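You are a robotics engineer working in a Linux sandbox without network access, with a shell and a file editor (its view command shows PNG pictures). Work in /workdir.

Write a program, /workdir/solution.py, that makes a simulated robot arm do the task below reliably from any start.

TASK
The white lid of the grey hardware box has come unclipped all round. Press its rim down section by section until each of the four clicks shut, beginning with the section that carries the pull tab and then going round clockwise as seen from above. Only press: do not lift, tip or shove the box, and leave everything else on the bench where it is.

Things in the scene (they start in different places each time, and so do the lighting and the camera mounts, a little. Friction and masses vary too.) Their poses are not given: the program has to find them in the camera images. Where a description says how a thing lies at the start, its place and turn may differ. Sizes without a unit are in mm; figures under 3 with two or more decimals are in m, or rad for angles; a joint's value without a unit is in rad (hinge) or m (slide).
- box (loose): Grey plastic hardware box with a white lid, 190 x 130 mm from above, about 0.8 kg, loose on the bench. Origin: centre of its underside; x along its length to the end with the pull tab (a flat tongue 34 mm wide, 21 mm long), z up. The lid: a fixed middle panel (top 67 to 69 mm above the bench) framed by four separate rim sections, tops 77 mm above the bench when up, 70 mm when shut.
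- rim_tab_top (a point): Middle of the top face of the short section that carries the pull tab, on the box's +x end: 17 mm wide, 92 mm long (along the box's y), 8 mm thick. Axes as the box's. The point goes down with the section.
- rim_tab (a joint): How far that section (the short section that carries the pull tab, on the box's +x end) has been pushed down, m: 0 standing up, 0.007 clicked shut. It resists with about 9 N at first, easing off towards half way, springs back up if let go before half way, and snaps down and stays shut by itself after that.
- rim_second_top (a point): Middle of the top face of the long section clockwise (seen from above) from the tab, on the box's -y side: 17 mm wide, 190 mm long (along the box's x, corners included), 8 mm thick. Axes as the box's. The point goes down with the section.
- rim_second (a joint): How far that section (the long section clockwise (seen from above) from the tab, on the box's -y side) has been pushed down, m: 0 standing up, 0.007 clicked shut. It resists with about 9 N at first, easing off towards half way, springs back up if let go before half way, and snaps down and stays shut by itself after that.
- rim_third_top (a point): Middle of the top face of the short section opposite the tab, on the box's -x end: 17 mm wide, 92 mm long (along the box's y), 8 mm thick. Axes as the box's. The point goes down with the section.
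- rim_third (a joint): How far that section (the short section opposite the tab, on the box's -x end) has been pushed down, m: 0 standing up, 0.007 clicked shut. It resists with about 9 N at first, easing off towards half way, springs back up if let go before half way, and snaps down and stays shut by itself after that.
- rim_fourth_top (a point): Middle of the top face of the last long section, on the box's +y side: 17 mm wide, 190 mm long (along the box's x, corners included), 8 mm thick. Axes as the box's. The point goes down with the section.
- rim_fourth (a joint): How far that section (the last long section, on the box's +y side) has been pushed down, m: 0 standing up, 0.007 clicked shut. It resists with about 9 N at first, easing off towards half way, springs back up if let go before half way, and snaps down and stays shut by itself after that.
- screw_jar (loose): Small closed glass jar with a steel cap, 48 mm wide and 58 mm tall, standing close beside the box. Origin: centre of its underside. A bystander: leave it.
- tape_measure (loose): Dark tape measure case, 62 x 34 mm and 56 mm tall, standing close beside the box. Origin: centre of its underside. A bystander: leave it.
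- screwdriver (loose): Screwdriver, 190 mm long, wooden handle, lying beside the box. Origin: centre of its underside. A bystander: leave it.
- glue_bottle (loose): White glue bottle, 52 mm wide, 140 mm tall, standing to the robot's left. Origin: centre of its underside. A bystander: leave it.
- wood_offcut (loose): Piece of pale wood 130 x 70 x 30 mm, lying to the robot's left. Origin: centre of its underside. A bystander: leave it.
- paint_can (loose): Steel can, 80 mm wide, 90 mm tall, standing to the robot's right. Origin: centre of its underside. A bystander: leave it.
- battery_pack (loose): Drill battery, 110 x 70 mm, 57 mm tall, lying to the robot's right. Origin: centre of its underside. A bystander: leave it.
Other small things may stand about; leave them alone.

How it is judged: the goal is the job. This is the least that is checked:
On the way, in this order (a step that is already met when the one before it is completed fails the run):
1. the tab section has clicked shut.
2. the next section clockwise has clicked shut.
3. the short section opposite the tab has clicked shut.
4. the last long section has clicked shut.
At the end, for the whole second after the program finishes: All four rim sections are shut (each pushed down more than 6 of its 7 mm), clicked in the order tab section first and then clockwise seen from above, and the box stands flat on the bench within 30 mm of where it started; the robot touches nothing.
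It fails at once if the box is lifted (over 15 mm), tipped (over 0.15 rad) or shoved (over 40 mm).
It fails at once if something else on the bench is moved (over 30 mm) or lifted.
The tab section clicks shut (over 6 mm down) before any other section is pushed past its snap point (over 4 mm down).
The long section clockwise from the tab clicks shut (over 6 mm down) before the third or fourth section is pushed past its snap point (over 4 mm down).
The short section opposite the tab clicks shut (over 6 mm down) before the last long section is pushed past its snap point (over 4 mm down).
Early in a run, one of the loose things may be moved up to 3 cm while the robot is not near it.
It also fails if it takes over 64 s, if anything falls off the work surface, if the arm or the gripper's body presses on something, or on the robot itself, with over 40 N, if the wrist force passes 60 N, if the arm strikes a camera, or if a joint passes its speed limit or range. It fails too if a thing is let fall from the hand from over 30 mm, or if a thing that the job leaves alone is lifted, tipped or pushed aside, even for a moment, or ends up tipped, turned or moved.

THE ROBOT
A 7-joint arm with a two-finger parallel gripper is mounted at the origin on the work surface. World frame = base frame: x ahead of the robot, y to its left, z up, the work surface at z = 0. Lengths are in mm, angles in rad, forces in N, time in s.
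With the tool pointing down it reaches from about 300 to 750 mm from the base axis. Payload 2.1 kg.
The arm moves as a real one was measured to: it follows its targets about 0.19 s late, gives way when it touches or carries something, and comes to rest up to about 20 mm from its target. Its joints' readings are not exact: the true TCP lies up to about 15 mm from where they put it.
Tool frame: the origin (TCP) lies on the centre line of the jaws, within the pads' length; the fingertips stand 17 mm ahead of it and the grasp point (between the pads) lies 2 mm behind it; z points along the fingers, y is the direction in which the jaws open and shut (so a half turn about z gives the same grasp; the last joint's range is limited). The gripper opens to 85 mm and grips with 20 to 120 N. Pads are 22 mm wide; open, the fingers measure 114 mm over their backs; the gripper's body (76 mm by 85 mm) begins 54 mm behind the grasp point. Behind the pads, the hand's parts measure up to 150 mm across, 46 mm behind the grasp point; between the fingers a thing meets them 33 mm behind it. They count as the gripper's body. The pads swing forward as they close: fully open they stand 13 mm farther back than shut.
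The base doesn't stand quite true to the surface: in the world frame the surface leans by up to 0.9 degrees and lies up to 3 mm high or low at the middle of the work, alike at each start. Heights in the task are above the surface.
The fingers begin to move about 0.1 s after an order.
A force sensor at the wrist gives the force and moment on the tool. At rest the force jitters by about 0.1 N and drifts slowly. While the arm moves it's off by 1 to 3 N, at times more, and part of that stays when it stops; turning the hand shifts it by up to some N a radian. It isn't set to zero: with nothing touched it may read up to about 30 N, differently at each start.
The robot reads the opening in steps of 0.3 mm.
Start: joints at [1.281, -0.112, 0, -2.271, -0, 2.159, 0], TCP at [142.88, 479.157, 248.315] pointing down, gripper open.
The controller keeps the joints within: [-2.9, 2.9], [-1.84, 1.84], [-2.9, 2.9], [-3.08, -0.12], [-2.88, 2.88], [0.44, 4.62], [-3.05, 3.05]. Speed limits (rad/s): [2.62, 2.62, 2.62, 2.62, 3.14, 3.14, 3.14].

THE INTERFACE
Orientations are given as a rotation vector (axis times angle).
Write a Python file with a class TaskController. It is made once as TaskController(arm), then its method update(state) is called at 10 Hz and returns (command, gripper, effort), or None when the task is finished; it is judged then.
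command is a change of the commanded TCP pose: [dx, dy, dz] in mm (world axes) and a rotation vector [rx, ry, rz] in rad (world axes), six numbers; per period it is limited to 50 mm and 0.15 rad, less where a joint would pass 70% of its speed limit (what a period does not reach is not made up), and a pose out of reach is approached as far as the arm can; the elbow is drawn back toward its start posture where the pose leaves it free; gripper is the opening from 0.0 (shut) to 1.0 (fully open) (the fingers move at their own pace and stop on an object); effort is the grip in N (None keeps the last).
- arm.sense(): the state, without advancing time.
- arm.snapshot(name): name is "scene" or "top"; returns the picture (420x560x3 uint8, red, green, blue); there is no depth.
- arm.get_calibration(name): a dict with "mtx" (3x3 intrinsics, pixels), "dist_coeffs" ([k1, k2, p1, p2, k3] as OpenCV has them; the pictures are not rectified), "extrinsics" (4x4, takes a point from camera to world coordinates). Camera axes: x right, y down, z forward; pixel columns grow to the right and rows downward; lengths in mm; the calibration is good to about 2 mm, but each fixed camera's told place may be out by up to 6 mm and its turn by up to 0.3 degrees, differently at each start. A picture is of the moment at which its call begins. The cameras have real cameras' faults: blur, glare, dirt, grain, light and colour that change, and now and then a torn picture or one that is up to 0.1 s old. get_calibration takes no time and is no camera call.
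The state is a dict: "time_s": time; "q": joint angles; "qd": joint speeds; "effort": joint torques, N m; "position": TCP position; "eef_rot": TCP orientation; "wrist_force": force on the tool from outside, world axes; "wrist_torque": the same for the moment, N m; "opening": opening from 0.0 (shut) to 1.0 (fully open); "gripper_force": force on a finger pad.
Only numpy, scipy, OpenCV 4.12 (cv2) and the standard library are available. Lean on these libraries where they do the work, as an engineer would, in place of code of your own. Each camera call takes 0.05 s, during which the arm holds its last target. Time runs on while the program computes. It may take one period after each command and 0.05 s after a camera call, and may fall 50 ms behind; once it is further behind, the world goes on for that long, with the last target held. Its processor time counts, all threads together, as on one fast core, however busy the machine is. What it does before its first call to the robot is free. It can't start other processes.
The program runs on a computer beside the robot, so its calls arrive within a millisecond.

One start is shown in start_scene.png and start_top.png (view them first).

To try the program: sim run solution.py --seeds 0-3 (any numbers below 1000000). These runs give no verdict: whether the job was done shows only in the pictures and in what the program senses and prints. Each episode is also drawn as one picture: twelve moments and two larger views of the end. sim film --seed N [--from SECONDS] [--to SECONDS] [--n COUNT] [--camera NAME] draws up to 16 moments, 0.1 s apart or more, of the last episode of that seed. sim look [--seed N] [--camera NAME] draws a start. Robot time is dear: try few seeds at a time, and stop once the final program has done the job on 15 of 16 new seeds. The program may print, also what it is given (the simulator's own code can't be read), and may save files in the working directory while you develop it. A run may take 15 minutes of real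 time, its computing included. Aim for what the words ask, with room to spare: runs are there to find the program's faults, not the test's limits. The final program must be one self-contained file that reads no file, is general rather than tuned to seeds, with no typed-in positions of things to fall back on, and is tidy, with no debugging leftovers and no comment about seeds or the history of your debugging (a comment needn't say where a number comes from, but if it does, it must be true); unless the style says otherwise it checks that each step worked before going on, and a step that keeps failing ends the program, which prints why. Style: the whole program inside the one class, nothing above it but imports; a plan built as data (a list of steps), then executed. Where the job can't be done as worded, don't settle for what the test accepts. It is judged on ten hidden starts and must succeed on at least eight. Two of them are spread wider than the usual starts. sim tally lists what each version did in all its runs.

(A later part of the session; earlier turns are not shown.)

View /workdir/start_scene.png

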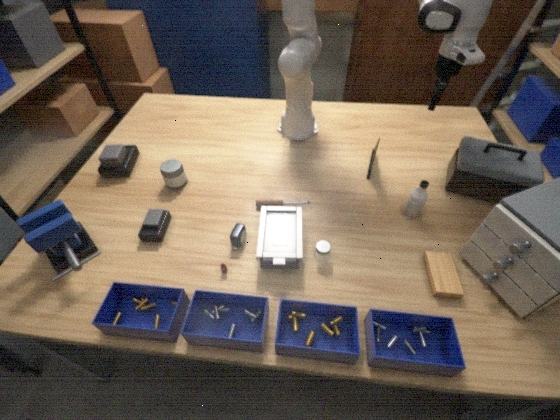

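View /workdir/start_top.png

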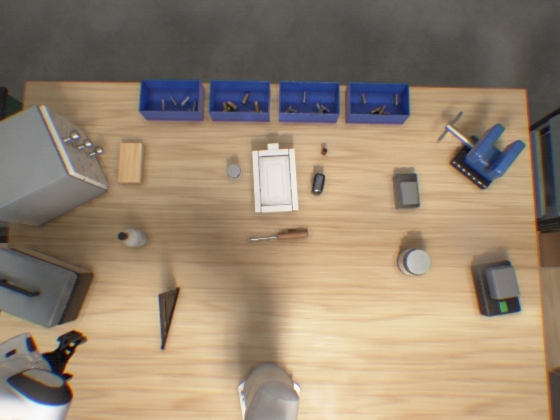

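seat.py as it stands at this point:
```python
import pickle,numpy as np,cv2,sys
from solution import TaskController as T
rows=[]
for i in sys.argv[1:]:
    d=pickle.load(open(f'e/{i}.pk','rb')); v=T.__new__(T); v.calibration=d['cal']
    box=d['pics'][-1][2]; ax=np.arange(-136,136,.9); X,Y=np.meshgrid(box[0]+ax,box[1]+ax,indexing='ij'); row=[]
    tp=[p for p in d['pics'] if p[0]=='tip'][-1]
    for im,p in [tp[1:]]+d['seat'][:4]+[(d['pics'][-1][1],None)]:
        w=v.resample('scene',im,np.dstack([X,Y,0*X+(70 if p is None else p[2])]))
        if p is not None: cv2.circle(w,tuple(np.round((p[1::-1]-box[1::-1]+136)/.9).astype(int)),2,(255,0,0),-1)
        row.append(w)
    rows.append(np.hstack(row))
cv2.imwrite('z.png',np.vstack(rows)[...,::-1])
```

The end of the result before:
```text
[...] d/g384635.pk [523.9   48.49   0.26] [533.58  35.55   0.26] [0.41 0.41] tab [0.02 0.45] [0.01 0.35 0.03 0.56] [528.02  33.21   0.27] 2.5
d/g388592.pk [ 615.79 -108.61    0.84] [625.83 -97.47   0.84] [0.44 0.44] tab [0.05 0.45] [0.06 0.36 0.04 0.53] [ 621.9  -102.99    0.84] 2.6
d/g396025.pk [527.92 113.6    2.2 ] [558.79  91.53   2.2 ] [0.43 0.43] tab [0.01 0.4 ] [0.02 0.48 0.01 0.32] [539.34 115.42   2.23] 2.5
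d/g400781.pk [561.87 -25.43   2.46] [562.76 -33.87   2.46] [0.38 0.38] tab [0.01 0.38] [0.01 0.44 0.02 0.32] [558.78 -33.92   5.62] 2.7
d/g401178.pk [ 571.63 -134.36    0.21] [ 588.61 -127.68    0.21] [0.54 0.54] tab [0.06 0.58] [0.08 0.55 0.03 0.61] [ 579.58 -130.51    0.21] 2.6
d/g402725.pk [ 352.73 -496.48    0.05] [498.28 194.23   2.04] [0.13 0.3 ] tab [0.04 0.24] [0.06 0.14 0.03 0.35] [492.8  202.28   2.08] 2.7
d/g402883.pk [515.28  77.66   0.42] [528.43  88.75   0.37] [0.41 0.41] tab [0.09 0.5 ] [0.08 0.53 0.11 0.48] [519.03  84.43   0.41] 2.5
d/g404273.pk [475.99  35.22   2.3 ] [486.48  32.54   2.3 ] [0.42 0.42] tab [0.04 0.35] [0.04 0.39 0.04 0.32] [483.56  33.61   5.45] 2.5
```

```bash
cd /workdir; sed -i "s/if c=='scene': print/if c=='scene' and reach>30: print/" wrap.txt; cat solution.py wrap.txt > dev.py; for s in 116 146 119; do sim run dev.py --seeds $s & done; wait; python3 seat.py 402725 368354 400781
```

View /workdir/z.png

```text
seed 116: ran (49.43 s, 2.93 s of it while the program computed)
  peaks (forces smoothed over 0.04 s; joint_speed as a share of its limit): {'wrist_N': 21.69, 'joint_speed': 0.31}
  printed:
    id 402725
    t 9.4 fit [493.19 201.95   2.09] 0.35
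    tip [-10.36  -0.48] 0.94 dz -6.5
    t 18.2 fit [493.07 202.02   2.09] 0.38
    tab section shut, stroke 7.4 mm
      t 24.5 top 77.8 xyerr [-0.61 -0.16]
    second section shut, stroke 7.4 mm
      t 31.5 top 77.7 xyerr [2.12 1.36]
    third section shut, stroke 7.4 mm
      t 38.7 top 76.5 xyerr [-0.11 -0.16]
    fourth section shut, stroke 7.4 mm
      t 45.6 top 76.6 xyerr [0.27 0.14]
    t 47.8 fit [492.02 203.     2.09] 0.30
    All four sections clicked shut.
seed 146: ran (49.53 s, 2.92 s of it while the program computed)
  peaks (forces smoothed over 0.04 s; joint_speed as a share of its limit): {'wrist_N': 16.09, 'joint_speed': 0.29}
  printed:
    id 368354
    t 9.9 fit [ 498.91 -111.92    4.45] 0.16
    tip [-4.56  4.68] 0.88 dz -3.8
    t 18.9 fit [ 497.96 -112.52    4.44] 0.16
    tab section shut, stroke 7.3 mm
      t 25.3 top 76.5 xyerr [0.35 0.02]
    second section shut, stroke 7.3 mm
      t 32.0 top 76.9 xyerr [ 0.49 -0.18]
    third section shut, stroke 7.3 mm
      t 38.8 top 77.6 xyerr [ 1.42 -0.22]
    fourth section shut, stroke 7.4 mm
      t 45.6 top 77.3 xyerr [ 1.58 -0.25]
    t 47.9 fit [ 498.21 -112.54    4.45] 0.15
    All four sections clicked shut.
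seed 116 drawn, picture: /workdir/pics/film_27_116.png
1 run
seed 119: ran (50.61 s, 3.11 s of it while the program computed)
  peaks (forces smoothed over 0.04 s; joint_speed as a share of its limit): {'wrist_N': 15.5, 'joint_speed': 0.3}
  printed:
    id 400781
    t 10.0 fit [558.81 -33.92   5.61] 0.29
    tip [-11.97  -4.06] 0.93 dz -4.6
    t 19.1 fit [558.86 -34.     5.61] 0.30
    tab section shut, stroke 7.4 mm
      t 25.9 top 77.2 xyerr [ 1.56 -0.43]
    second section shut, stroke 7.4 mm
      t 32.8 top 76.7 xyerr [0.39 0.36]
    third section shut, stroke 7.3 mm
      t 39.8 top 77.2 xyerr [-0.09 -0.06]
    fourth section shut, stroke 7.4 mm
      t 46.7 top 77.7 xyerr [2.67 0.06]
    t 49.0 fit [558.66 -34.01   5.62] 0.23
    All four sections clicked shut.
seed 146 drawn, picture: /workdir/pics/film_26_146.png
1 run
seed 119 drawn, picture: /workdir/pics/film_25_119.png
1 run
```

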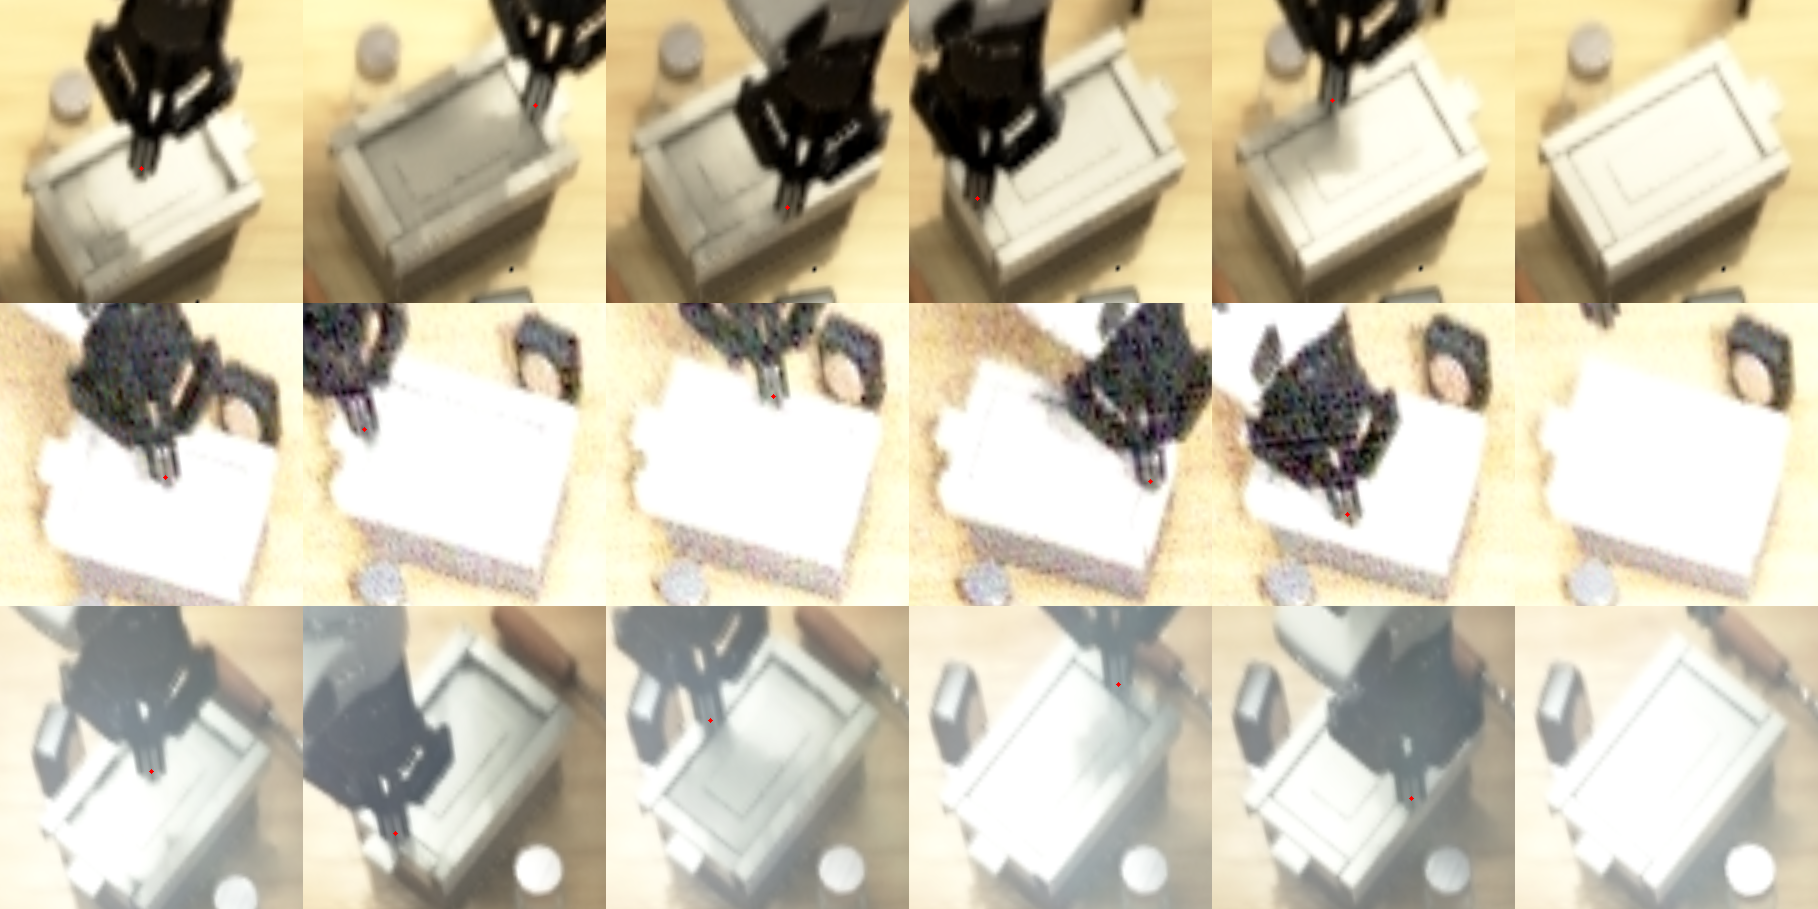

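```bash
cd /workdir; sed -n 1,235p solution.py; awk 'length>120' solution.py
```

```bash
cd /workdir; sim run solution.py --seeds 5000-5007
```

```text
import cv2
import numpy as np
from scipy.ndimage import map_coordinates
from scipy.optimize import minimize
from scipy.spatial.transform import Rotation


class TaskController:
    """Presses the four rim sections of the box lid shut with the closed fingertips.

    Both cameras look for the box and its tab. A light touch on the lid's fixed panel gives
    the fingertips' height. The scene camera then measures both fingertips and lid, so that
    the arm's and the camera's errors drop out of the aim. Each click is checked by its stroke.

    Lengths are in mm, forces in N. A box pose is (x, y, yaw). Steps are generators that yield
    one command per period and return None if they worked, or else the reason why not.
    """

    # The lid, in the box's frame.
    HALF_SIZE = np.array([95.0, 65.0])
    RIM_WIDTH, RIM_THICKNESS = 17.0, 8.0
    TAB_LENGTH, TAB_HALF_WIDTH = 21.0, 17.0
    RIM_UP, RIM_SHUT, PANEL = 77.0, 70.0, 69.0
    OUTWARD = {"tab": (1, 0), "second": (0, -1), "third": (-1, 0), "fourth": (0, 1)}  # clockwise
    AIM_INSET = 10.5  # from the outer edge: a little inside the rim's middle, over the box's wall

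    # The closed hand.
    TIP_AHEAD, PAD_HALF_WIDTH, GRIP = 17.0, 11.0, 60.0
    FINGER_OUTLINE = ((7, 0), (13, 6.5), (28, 43))  # (half width, from this height up), seen edge on

    # Fingertip heights: over the things on the bench, out of the camera's view of the lid, over the rim.
    CRUISE_HEIGHT, LOOK_HEIGHT, HOVER_HEIGHT = 320.0, 225.0, 100.0
    REACH = (300.0, 750.0)

    TOUCH_FORCE, SEAT_FORCE, MAX_FORCE = 3.0, 11.0, 25.0
    STROKE = (6.0, 8.8)  # accepted travel of a 7 mm click
    ATTEMPTS, DEADLINE = 3, 60.0

    def __init__(self, arm):
        self.arm = arm
        self.calibration = {name: arm.get_calibration(name) for name in ("top", "scene")}
        self.state = None
        self.box = None  # as the scene camera has it
        self.facing = None  # horizontal unit vector from the box to the scene camera
        self.attitude = None
        self.tip_offset = np.array([0.0, 0.0, -self.TIP_AHEAD])  # fingertips minus reported TCP
        self.pushed = 0.0  # how far the target has been lowered since contact
        self.felt_top = {}  # section -> height at which it was felt standing up
        self.shut = []

        self.plan = [
            ("find the box", self.find_box, ()),
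            ("move over the box", self.approach, ()),
            ("look at the lid from close by", self.look_at_lid, ()),
            ("calibrate the fingertips", self.calibrate_tip, ()),
            *[(f"press the {name} section", self.press, (name,)) for name in self.OUTWARD],
            ("withdraw", self.withdraw, ()),
        ]
        self.commands = self.execute()

    # ---------------------------------------------------------------- execution

    def update(self, state):
        self.state = state
        command = next(self.commands, None)
        return None if command is None else (command, 0.0, self.GRIP)

    def execute(self):
        for label, step, args in self.plan:
            for attempt in range(1, self.ATTEMPTS + 1):
                problem = yield from step(*args)
                if problem is None:
                    break
                print(f"{label}, attempt {attempt}: {problem}")
                if attempt == self.ATTEMPTS or self.state["time_s"] > self.DEADLINE:
                    print(f"Stopped: could not {label} ({problem}).")
                    if self.attitude is not None:
                        yield from self.withdraw()
                    return
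                yield from self.recover()
        print("All four sections clicked shut.")

    # ---------------------------------------------------------------- steps

    def find_box(self):
        """Find the lid and tell its ends apart by the tab. Glare may blind either camera."""
        images = {camera: self.picture(camera) for camera in self.calibration}
        guesses = [self.search_lid(camera, image) for camera, image in images.items()]
        contrast, ends = max((self.check_guess(images, guess) for guess in guesses), key=lambda c: c[0])
        yield np.zeros(6)
        if contrast < 0.2:
            return "no lid in the pictures"
        (other_tab, _), (tab, pose) = sorted(ends, key=lambda end: end[0])
        if tab < 1.3 * other_tab:
            return "cannot tell which end has the tab"
        self.box = pose
        towards = self.eye("scene")[:2] - self.box[:2]
        self.facing = towards / np.linalg.norm(towards)
        yaw = np.arctan2(towards[1], towards[0])
        self.attitude = Rotation.from_euler("xz", [np.pi, yaw])  # down, fingers edge on to the camera
        return None

    def approach(self):
        """Rise, then cross the bench well above whatever stands on it."""
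        yield from self.travel([*self.tip()[:2], self.CRUISE_HEIGHT])
        yield from self.travel([*self.box[:2], self.CRUISE_HEIGHT])
        return None if np.linalg.norm(self.tip()[:2] - self.box[:2]) < 50 else "the box is out of reach"

    def look_at_lid(self):
        """With the hand above the box but out of the way, measure the lid again: it may have moved."""
        yield from self.travel([*self.box[:2], self.LOOK_HEIGHT])
        pose, contrast = self.fit_lid("scene", self.picture("scene"), self.box, 39)
        yield np.zeros(6)
        if contrast < 0.11:
            return "no lid in the scene picture"
        self.box = pose
        return None

    def calibrate_tip(self):
        """Measure where the fingertips really are: height by touch, the rest by the scene camera."""
        above = np.array([*self.box[:2], self.HOVER_HEIGHT])
        yield from self.travel(above + (0, 0, 8))
        yield from self.settle(above)
        problem = yield from self.touch_panel(above)
        touch_point = self.state["position"]
        yield from self.lift()
        if problem:
            return problem
        self.tip_offset[2] = self.PANEL - touch_point[2]

        yield from self.travel(above + (*(30 * self.facing), 0))  # the white lid is now behind them
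        yield from self.hold(2)
        error, match = self.sight_tip(self.picture("scene"))
        yield np.zeros(6)
        if match < 0.7 or np.linalg.norm(self.tip_offset[:2] + error) > 35:
            return "fingertips not recognised"
        self.tip_offset[:2] += error

        problem = yield from self.look_at_lid()
        if problem:
            return problem
        away = self.place((0, 0, -self.box[2]), (touch_point + self.tip_offset)[:2] - self.box[:2])
        if np.any(np.abs(away) > self.HALF_SIZE - self.RIM_WIDTH - 13):
            return "the touch may have been on the rim instead of the panel"
        return None

    def press(self, name):
        """Push one section straight down in its middle until it has clicked onto its stop."""
        spot = self.place(self.box, np.multiply(self.OUTWARD[name], self.HALF_SIZE - self.AIM_INSET))
        above = np.array([*spot, self.HOVER_HEIGHT])
        yield from self.travel(above)
        yield from self.settle(above)
        problem = yield from self.push_rim(name, above)
        yield from self.lift()
        if problem is None:
            self.shut.append(name)
        return problem

    def withdraw(self):
        yield from self.travel([*self.tip()[:2], self.LOOK_HEIGHT])
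        return None if self.tip()[2] > self.HOVER_HEIGHT else "the hand is still close to the lid"

    def recover(self):
        """Before another attempt: let a bad picture pass and measure the lid afresh."""
        yield from self.hold(3)
        if self.box is not None:
            yield from self.look_at_lid()

    # ---------------------------------------------------------------- contact

    def descend(self, above, speed):
        """Sink below `above`; yields (command, fingertip height, upward force, stalled) each period."""
        readings = []
        for _ in range(3):
            readings.append(self.state["wrist_force"])
            yield np.zeros(6), self.tip()[2], 0.0, False
        bias = np.mean(readings, axis=0)
        self.pushed = 0.0
        previous, touched = self.tip()[2], False
        while self.state["time_s"] < self.DEADLINE:
            height, force = self.tip()[2], self.state["wrist_force"] - bias
            stalled = abs(previous - height) < 0.35
            touched = touched or (stalled and force[2] > self.TOUCH_FORCE)
            if touched:  # give way sideways, so as not to drag the box
                command = np.r_[np.clip(0.15 * force[:2], -0.6, 0.6), np.zeros(4)]
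            else:
                command = 0.2 * self.error(above)
            command[2] = -speed
            self.pushed += speed * touched
            previous = height
            yield command, height, force[2], stalled

    def touch_panel(self, above):
        for command, height, force, stalled in self.descend(above, 1.1):
            if force > 3 * self.TOUCH_FORCE or (stalled and force > self.TOUCH_FORCE):
                return None if abs(height - self.PANEL) < 22 else "touched something that is not the lid"
            if height < self.PANEL - 24:
                return "no lid under the fingers"
            yield command
        return "out of time"

    def push_rim(self, name, above):
        seated = 0
        for command, height, force, stalled in self.descend(above, 1.3):
            if stalled and force > self.TOUCH_FORCE and abs(height - self.RIM_UP) < 3.5:
                self.felt_top[name] = max(height, self.felt_top.get(name, height))
            stroke = self.felt_top.get(name, height) - height
            seated = seated + 1 if stalled and force > self.SEAT_FORCE else 0
            if seated >= 2 and self.STROKE[0] < stroke < self.STROKE[1]:
                print(f"{name} section shut, stroke {stroke:.1f} mm")
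                return None
            if height < self.RIM_SHUT - 6:
                return "missed the rim"
            # Only force at a standstill counts: the click itself gives a short spike.
            if (stalled and force > self.MAX_FORCE) or (seated >= 5 and height < self.RIM_UP - 3.5):
                return f"no click: {force:.0f} N at height {height:.1f} mm, stroke {stroke:.1f} mm"
            yield command
        return "out of time"

    def lift(self):
        """Take the load off and rise straight up to the hover height."""
        yield np.array([0, 0, self.pushed / 2 + 4, 0, 0, 0])
        yield np.array([0, 0, self.pushed / 2 + 4, 0, 0, 0])
        for _ in range(20):
            if self.tip()[2] > self.HOVER_HEIGHT - 10:
                break
            yield np.array([0, 0, 5.0, 0, 0, 0])
        yield from self.hold(2)

    # ---------------------------------------------------------------- free motion

    def tip(self):
        return self.state["position"] + self.tip_offset

    def error(self, goal):
```

```text
seed 5000: ran (49.57 s, 2.82 s of it while the program computed)
  peaks (forces smoothed over 0.04 s; joint_speed as a share of its limit): {'wrist_N': 15.55, 'joint_speed': 0.31}
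  printed:
    tab section shut, stroke 7.5 mm
    second section shut, stroke 7.4 mm
    third section shut, stroke 7.5 mm
    fourth section shut, stroke 7.5 mm
    All four sections clicked shut.
seed 5001: ran (48.13 s, 2.88 s of it while the program computed)
  peaks (forces smoothed over 0.04 s; joint_speed as a share of its limit): {'wrist_N': 20.77, 'joint_speed': 0.31}
  printed:
    tab section shut, stroke 7.4 mm
    second section shut, stroke 7.2 mm
    third section shut, stroke 7.2 mm
    fourth section shut, stroke 7.3 mm
    All four sections clicked shut.
seed 5002: ran (48.98 s, 2.83 s of it while the program computed)
  peaks (forces smoothed over 0.04 s; joint_speed as a share of its limit): {'wrist_N': 16.39, 'joint_speed': 0.3}
  printed:
    tab section shut, stroke 7.4 mm
    second section shut, stroke 7.3 mm
    third section shut, stroke 7.3 mm
    fourth section shut, stroke 7.4 mm
    All four sections clicked shut.
seed 5003: ran (49.27 s, 2.82 s of it while the program computed)
  peaks (forces smoothed over 0.04 s; joint_speed as a share of its limit): {'wrist_N': 19.09, 'joint_speed': 0.31}
  printed:
    tab section shut, stroke 7.4 mm
    second section shut, stroke 7.4 mm
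    third section shut, stroke 7.3 mm
    fourth section shut, stroke 7.4 mm
    All four sections clicked shut.
seed 5004: ran (48.81 s, 2.76 s of it while the program computed)
  peaks (forces smoothed over 0.04 s; joint_speed as a share of its limit): {'wrist_N': 18.44, 'joint_speed': 0.29}
  printed:
    tab section shut, stroke 7.1 mm
    second section shut, stroke 7.3 mm
    third section shut, stroke 7.4 mm
    fourth section shut, stroke 7.4 mm
    All four sections clicked shut.
seed 5005: ran (50.19 s, 2.84 s of it while the program computed)
  peaks (forces smoothed over 0.04 s; joint_speed as a share of its limit): {'wrist_N': 15.13, 'joint_speed': 0.3}
  printed:
    tab section shut, stroke 7.4 mm
    second section shut, stroke 7.4 mm
    third section shut, stroke 7.5 mm
    fourth section shut, stroke 7.5 mm
    All four sections clicked shut.
seed 5006: ran (50.33 s, 2.77 s of it while the program computed)
  peaks (forces smoothed over 0.04 s; joint_speed as a share of its limit): {'wrist_N': 15.83, 'joint_speed': 0.31}
  printed:
    tab section shut, stroke 7.4 mm
    second section shut, stroke 7.4 mm
    third section shut, stroke 7.5 mm
    fourth section shut, stroke 7.4 mm
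    All four sections clicked shut.
seed 5007: ran (50.75 s, 2.7 s of it while the program computed)
  peaks (forces smoothed over 0.04 s; joint_speed as a share of its limit): {'wrist_N': 20.31, 'joint_speed': 0.28}
  printed:
    tab section shut, stroke 7.5 mm
    second section shut, stroke 7.5 mm
    third section shut, stroke 7.5 mm
    fourth section shut, stroke 7.5 mm
    All four sections clicked shut.
seed 5000 drawn, picture: /workdir/pics/film_35_5000.png
seed 5001 drawn, picture: /workdir/pics/film_35_5001.png
seed 5002 drawn, picture: /workdir/pics/film_35_5002.png
seed 5003 drawn, picture: /workdir/pics/film_35_5003.png
seed 5004 drawn, picture: /workdir/pics/film_35_5004.png
seed 5005 drawn, picture: /workdir/pics/film_35_5005.png
seed 5006 drawn, picture: /workdir/pics/film_35_5006.png
seed 5007 drawn, picture: /workdir/pics/film_35_5007.png
8 run
```

```bash
cd /workdir; sim run solution.py --seeds 5008-5015 | grep -v drawn | sed 's/(forces.*limit)//; s/section shut, stroke//' | tr '\n' ' ' | sed 's/seed /\nseed /g; s/  */ /g'; echo; python3 - <<'E'
import cv2,glob,numpy as np
F=sorted(glob.glob('pics/film_*_50??.png'),key=lambda f:f[-8:])
for h in(0,1):
    rows=[]
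    for f in F[8*h:8*h+8]:
        im=cv2.imread(f); t=lambda k:im[225*(k//4):225*(k//4)+225,300*(k%4):300*(k%4)+300]
        c=lambda a:cv2.resize(a[55:165,45:255],None,fx=1.8,fy=1.8,interpolation=cv2.INTER_CUBIC)
        rows.append(cv2.putText(np.hstack([c(t(0)),c(t(5)),c(t(7)),c(t(11)),c(cv2.absdiff(t(0),t(11))*2)]),f[-8:-4],(3,15),0,.6,(0,0,255),2))
    cv2.imwrite('zy'[h]+'.png',np.vstack(rows))
E
sim tally
```

View /workdir/z.png

View /workdir/y.png

```text

seed 5008: ran (49.74 s, 2.69 s of it while the program computed) peaks : {'wrist_N': 17.9, 'joint_speed': 0.3} printed: tab 7.2 mm second 7.4 mm third 7.4 mm fourth 7.4 mm All four sections clicked shut. 
seed 5009: ran (48.61 s, 2.76 s of it while the program computed) peaks : {'wrist_N': 18.99, 'joint_speed': 0.31} printed: tab 7.4 mm second 7.4 mm third 7.4 mm fourth 7.4 mm All four sections clicked shut. 
seed 5010: ran (49.99 s, 2.64 s of it while the program computed) peaks : {'wrist_N': 15.75, 'joint_speed': 0.3} printed: tab 7.5 mm second 7.4 mm third 7.4 mm fourth 7.5 mm All four sections clicked shut. 
seed 5011: ran (49.72 s, 2.67 s of it while the program computed) peaks : {'wrist_N': 20.5, 'joint_speed': 0.29} printed: tab 7.5 mm second 7.5 mm third 7.3 mm fourth 7.5 mm All four sections clicked shut. 
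seed 5012: ran (48.48 s, 2.73 s of it while the program computed) peaks : {'wrist_N': 14.54, 'joint_speed': 0.3} printed: tab 7.2 mm second 7.3 mm third 7.4 mm fourth 7.4 mm All four sections clicked shut. 
seed 5013: ran (48.58 s, 2.73 s of it while the program computed) peaks : {'wrist_N': 15.39, 'joint_speed': 0.31} printed: tab 7.2 mm second 7.4 mm third 7.4 mm fourth 7.3 mm All four sections clicked shut. 
seed 5014: ran (50.33 s, 2.88 s of it while the program computed) peaks : {'wrist_N': 17.11, 'joint_speed': 0.31} printed: tab 7.4 mm second 7.5 mm third 7.4 mm fourth 7.4 mm All four sections clicked shut. 
seed 5015: ran (49.93 s, 2.58 s of it while the program computed) peaks : {'wrist_N': 20.21, 'joint_speed': 0.3} printed: tab 7.5 mm second 7.4 mm third 7.4 mm fourth 7.4 mm All four sections clicked shut. 8 run 
version 1, grab.py: 20 runs, on seeds 0-9,103,116,118-119,123,126,128,130,143,146; peak wrist force 0 N, highest fall 0 mm, largest shift of a thing to be left alone 0 mm
version 2, exp.py: 1 runs, on seeds 1; peak wrist force 20 N, highest fall 0 mm, largest shift of a thing to be left alone 1 mm
version 3, dev.py: 3 runs, on seeds 5-7; peak wrist force 22 N, highest fall 0 mm, largest shift of a thing to be left alone 1 mm
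version 4, dev.py: 3 runs, on seeds 116,119,146; peak wrist force 22 N, highest fall 0 mm, largest shift of a thing to be left alone 1 mm
version 5, solution.py as it stands: 16 runs, on seeds 5000-5015; peak wrist force 21 N, highest fall 0 mm, largest shift of a thing to be left alone 2 mm
```

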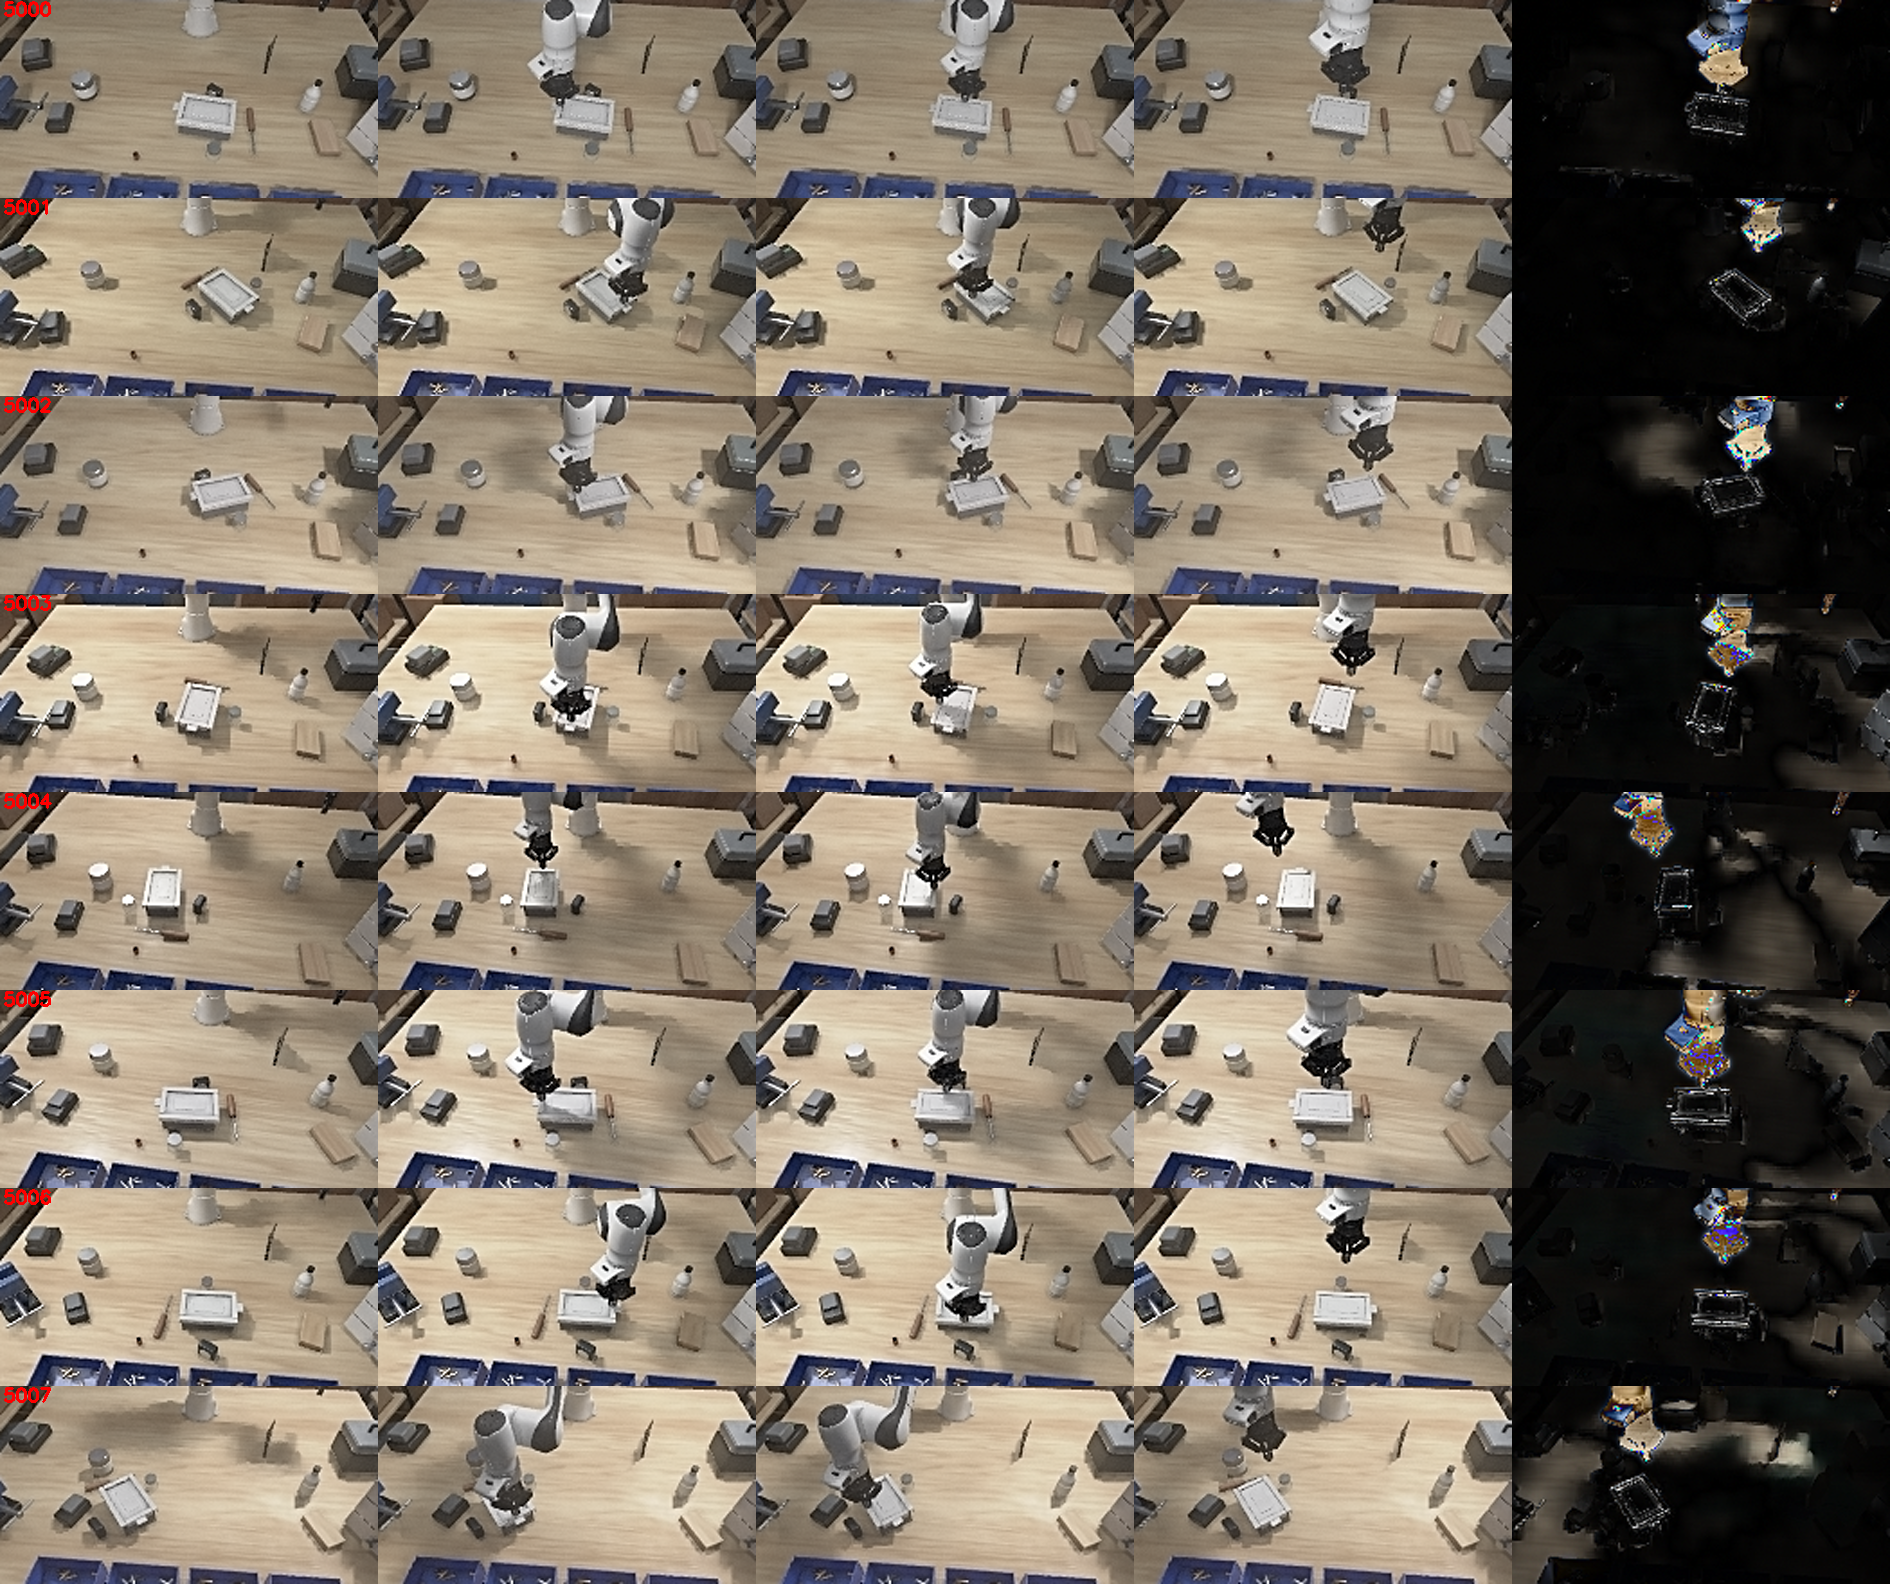

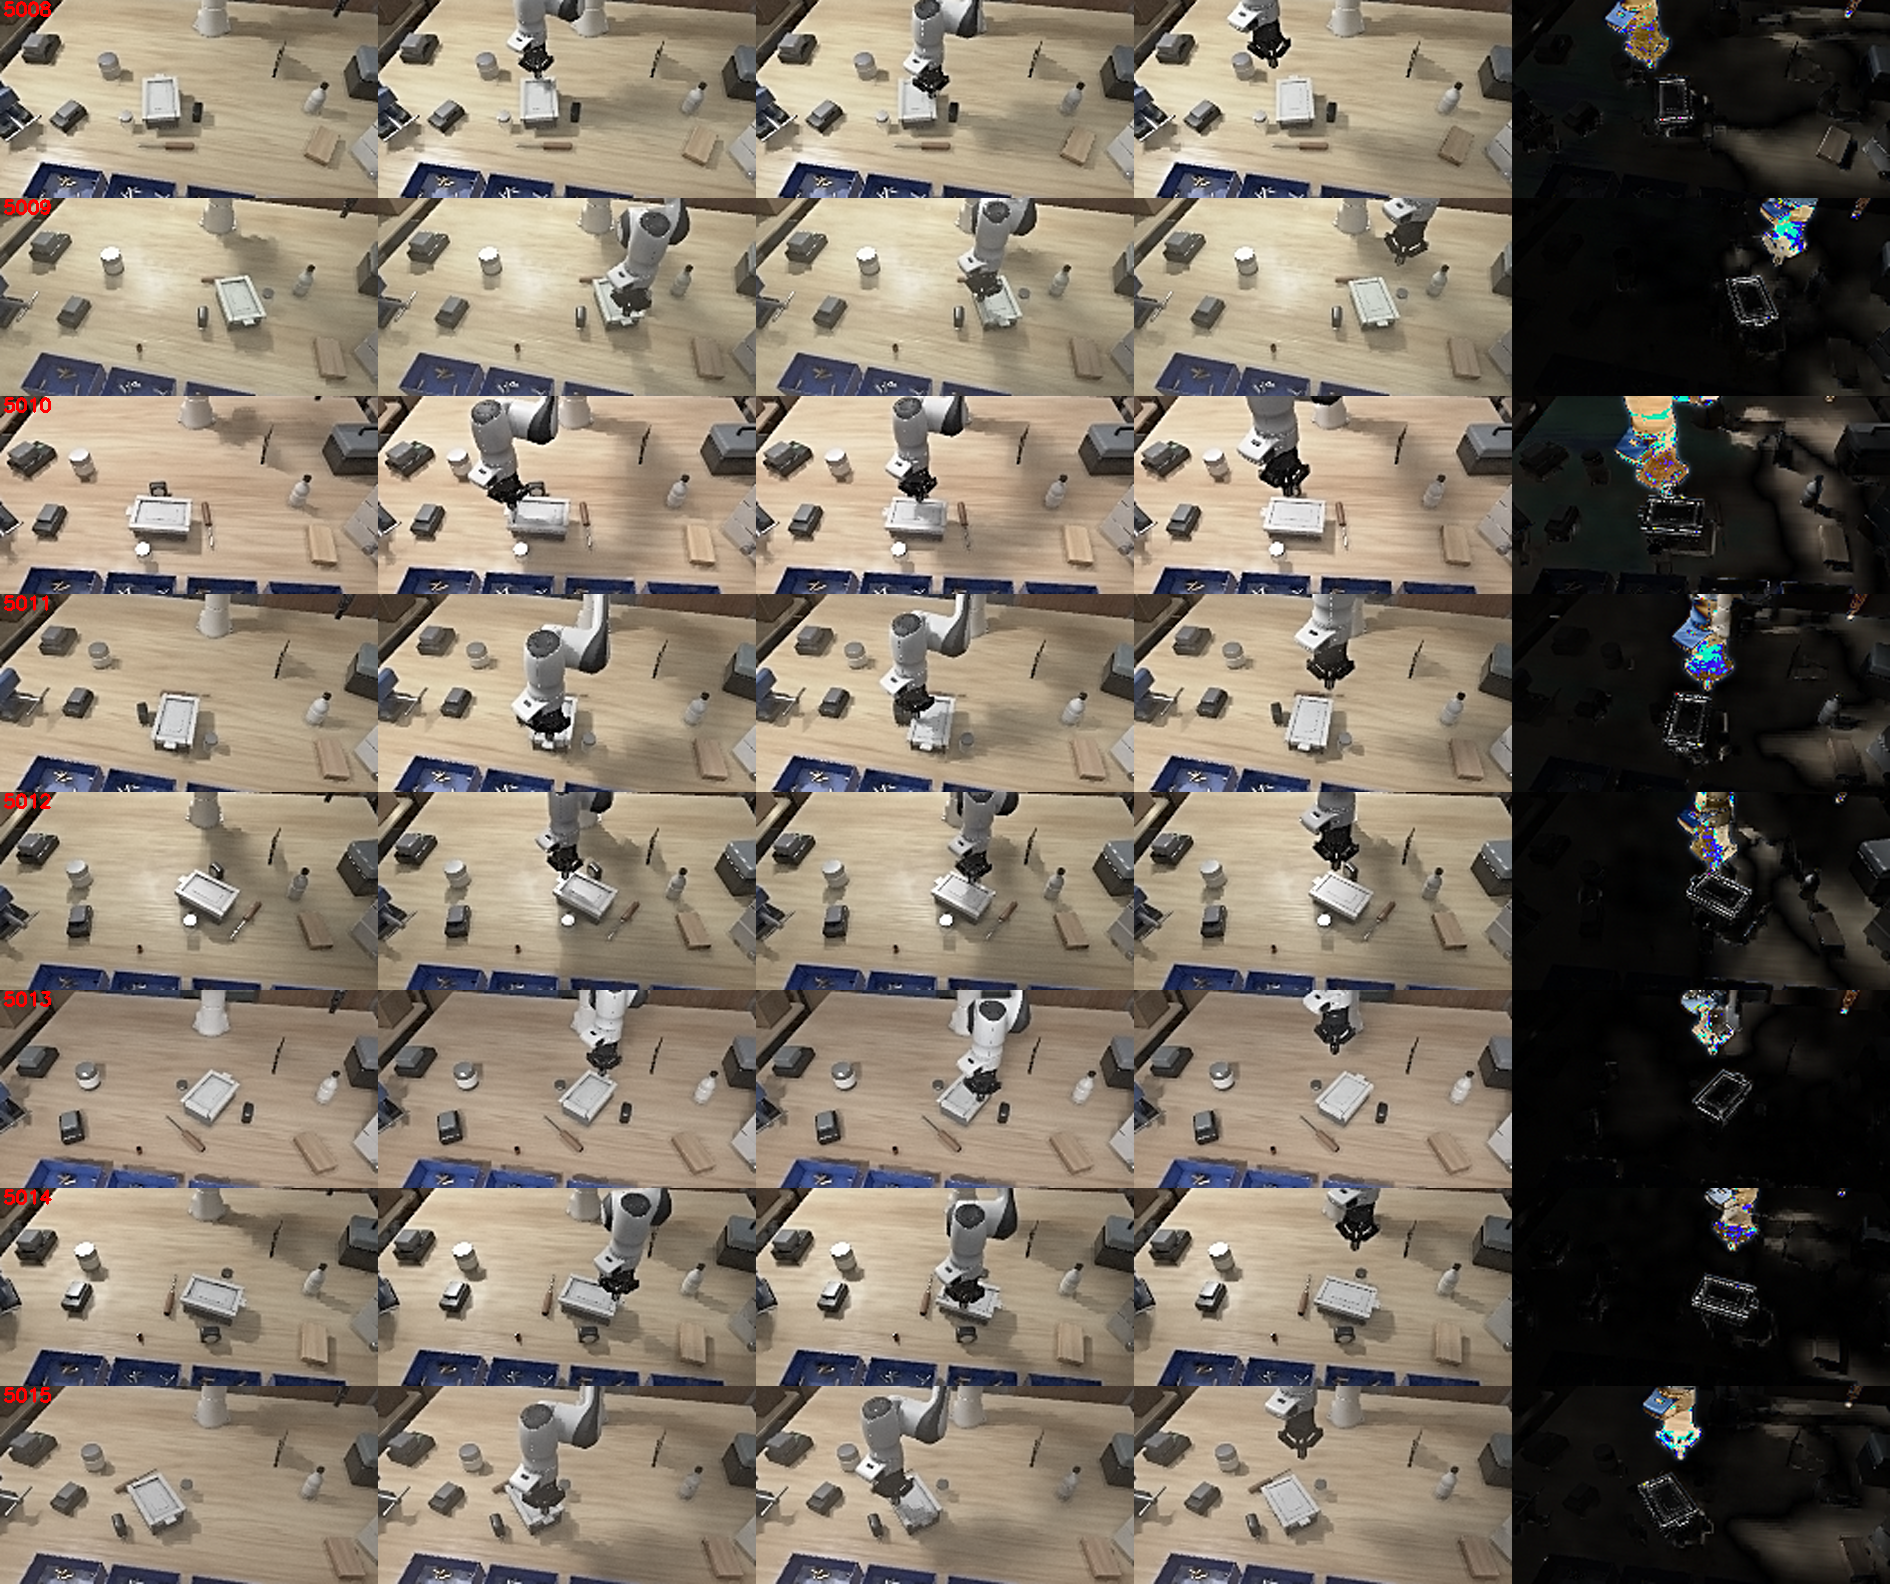

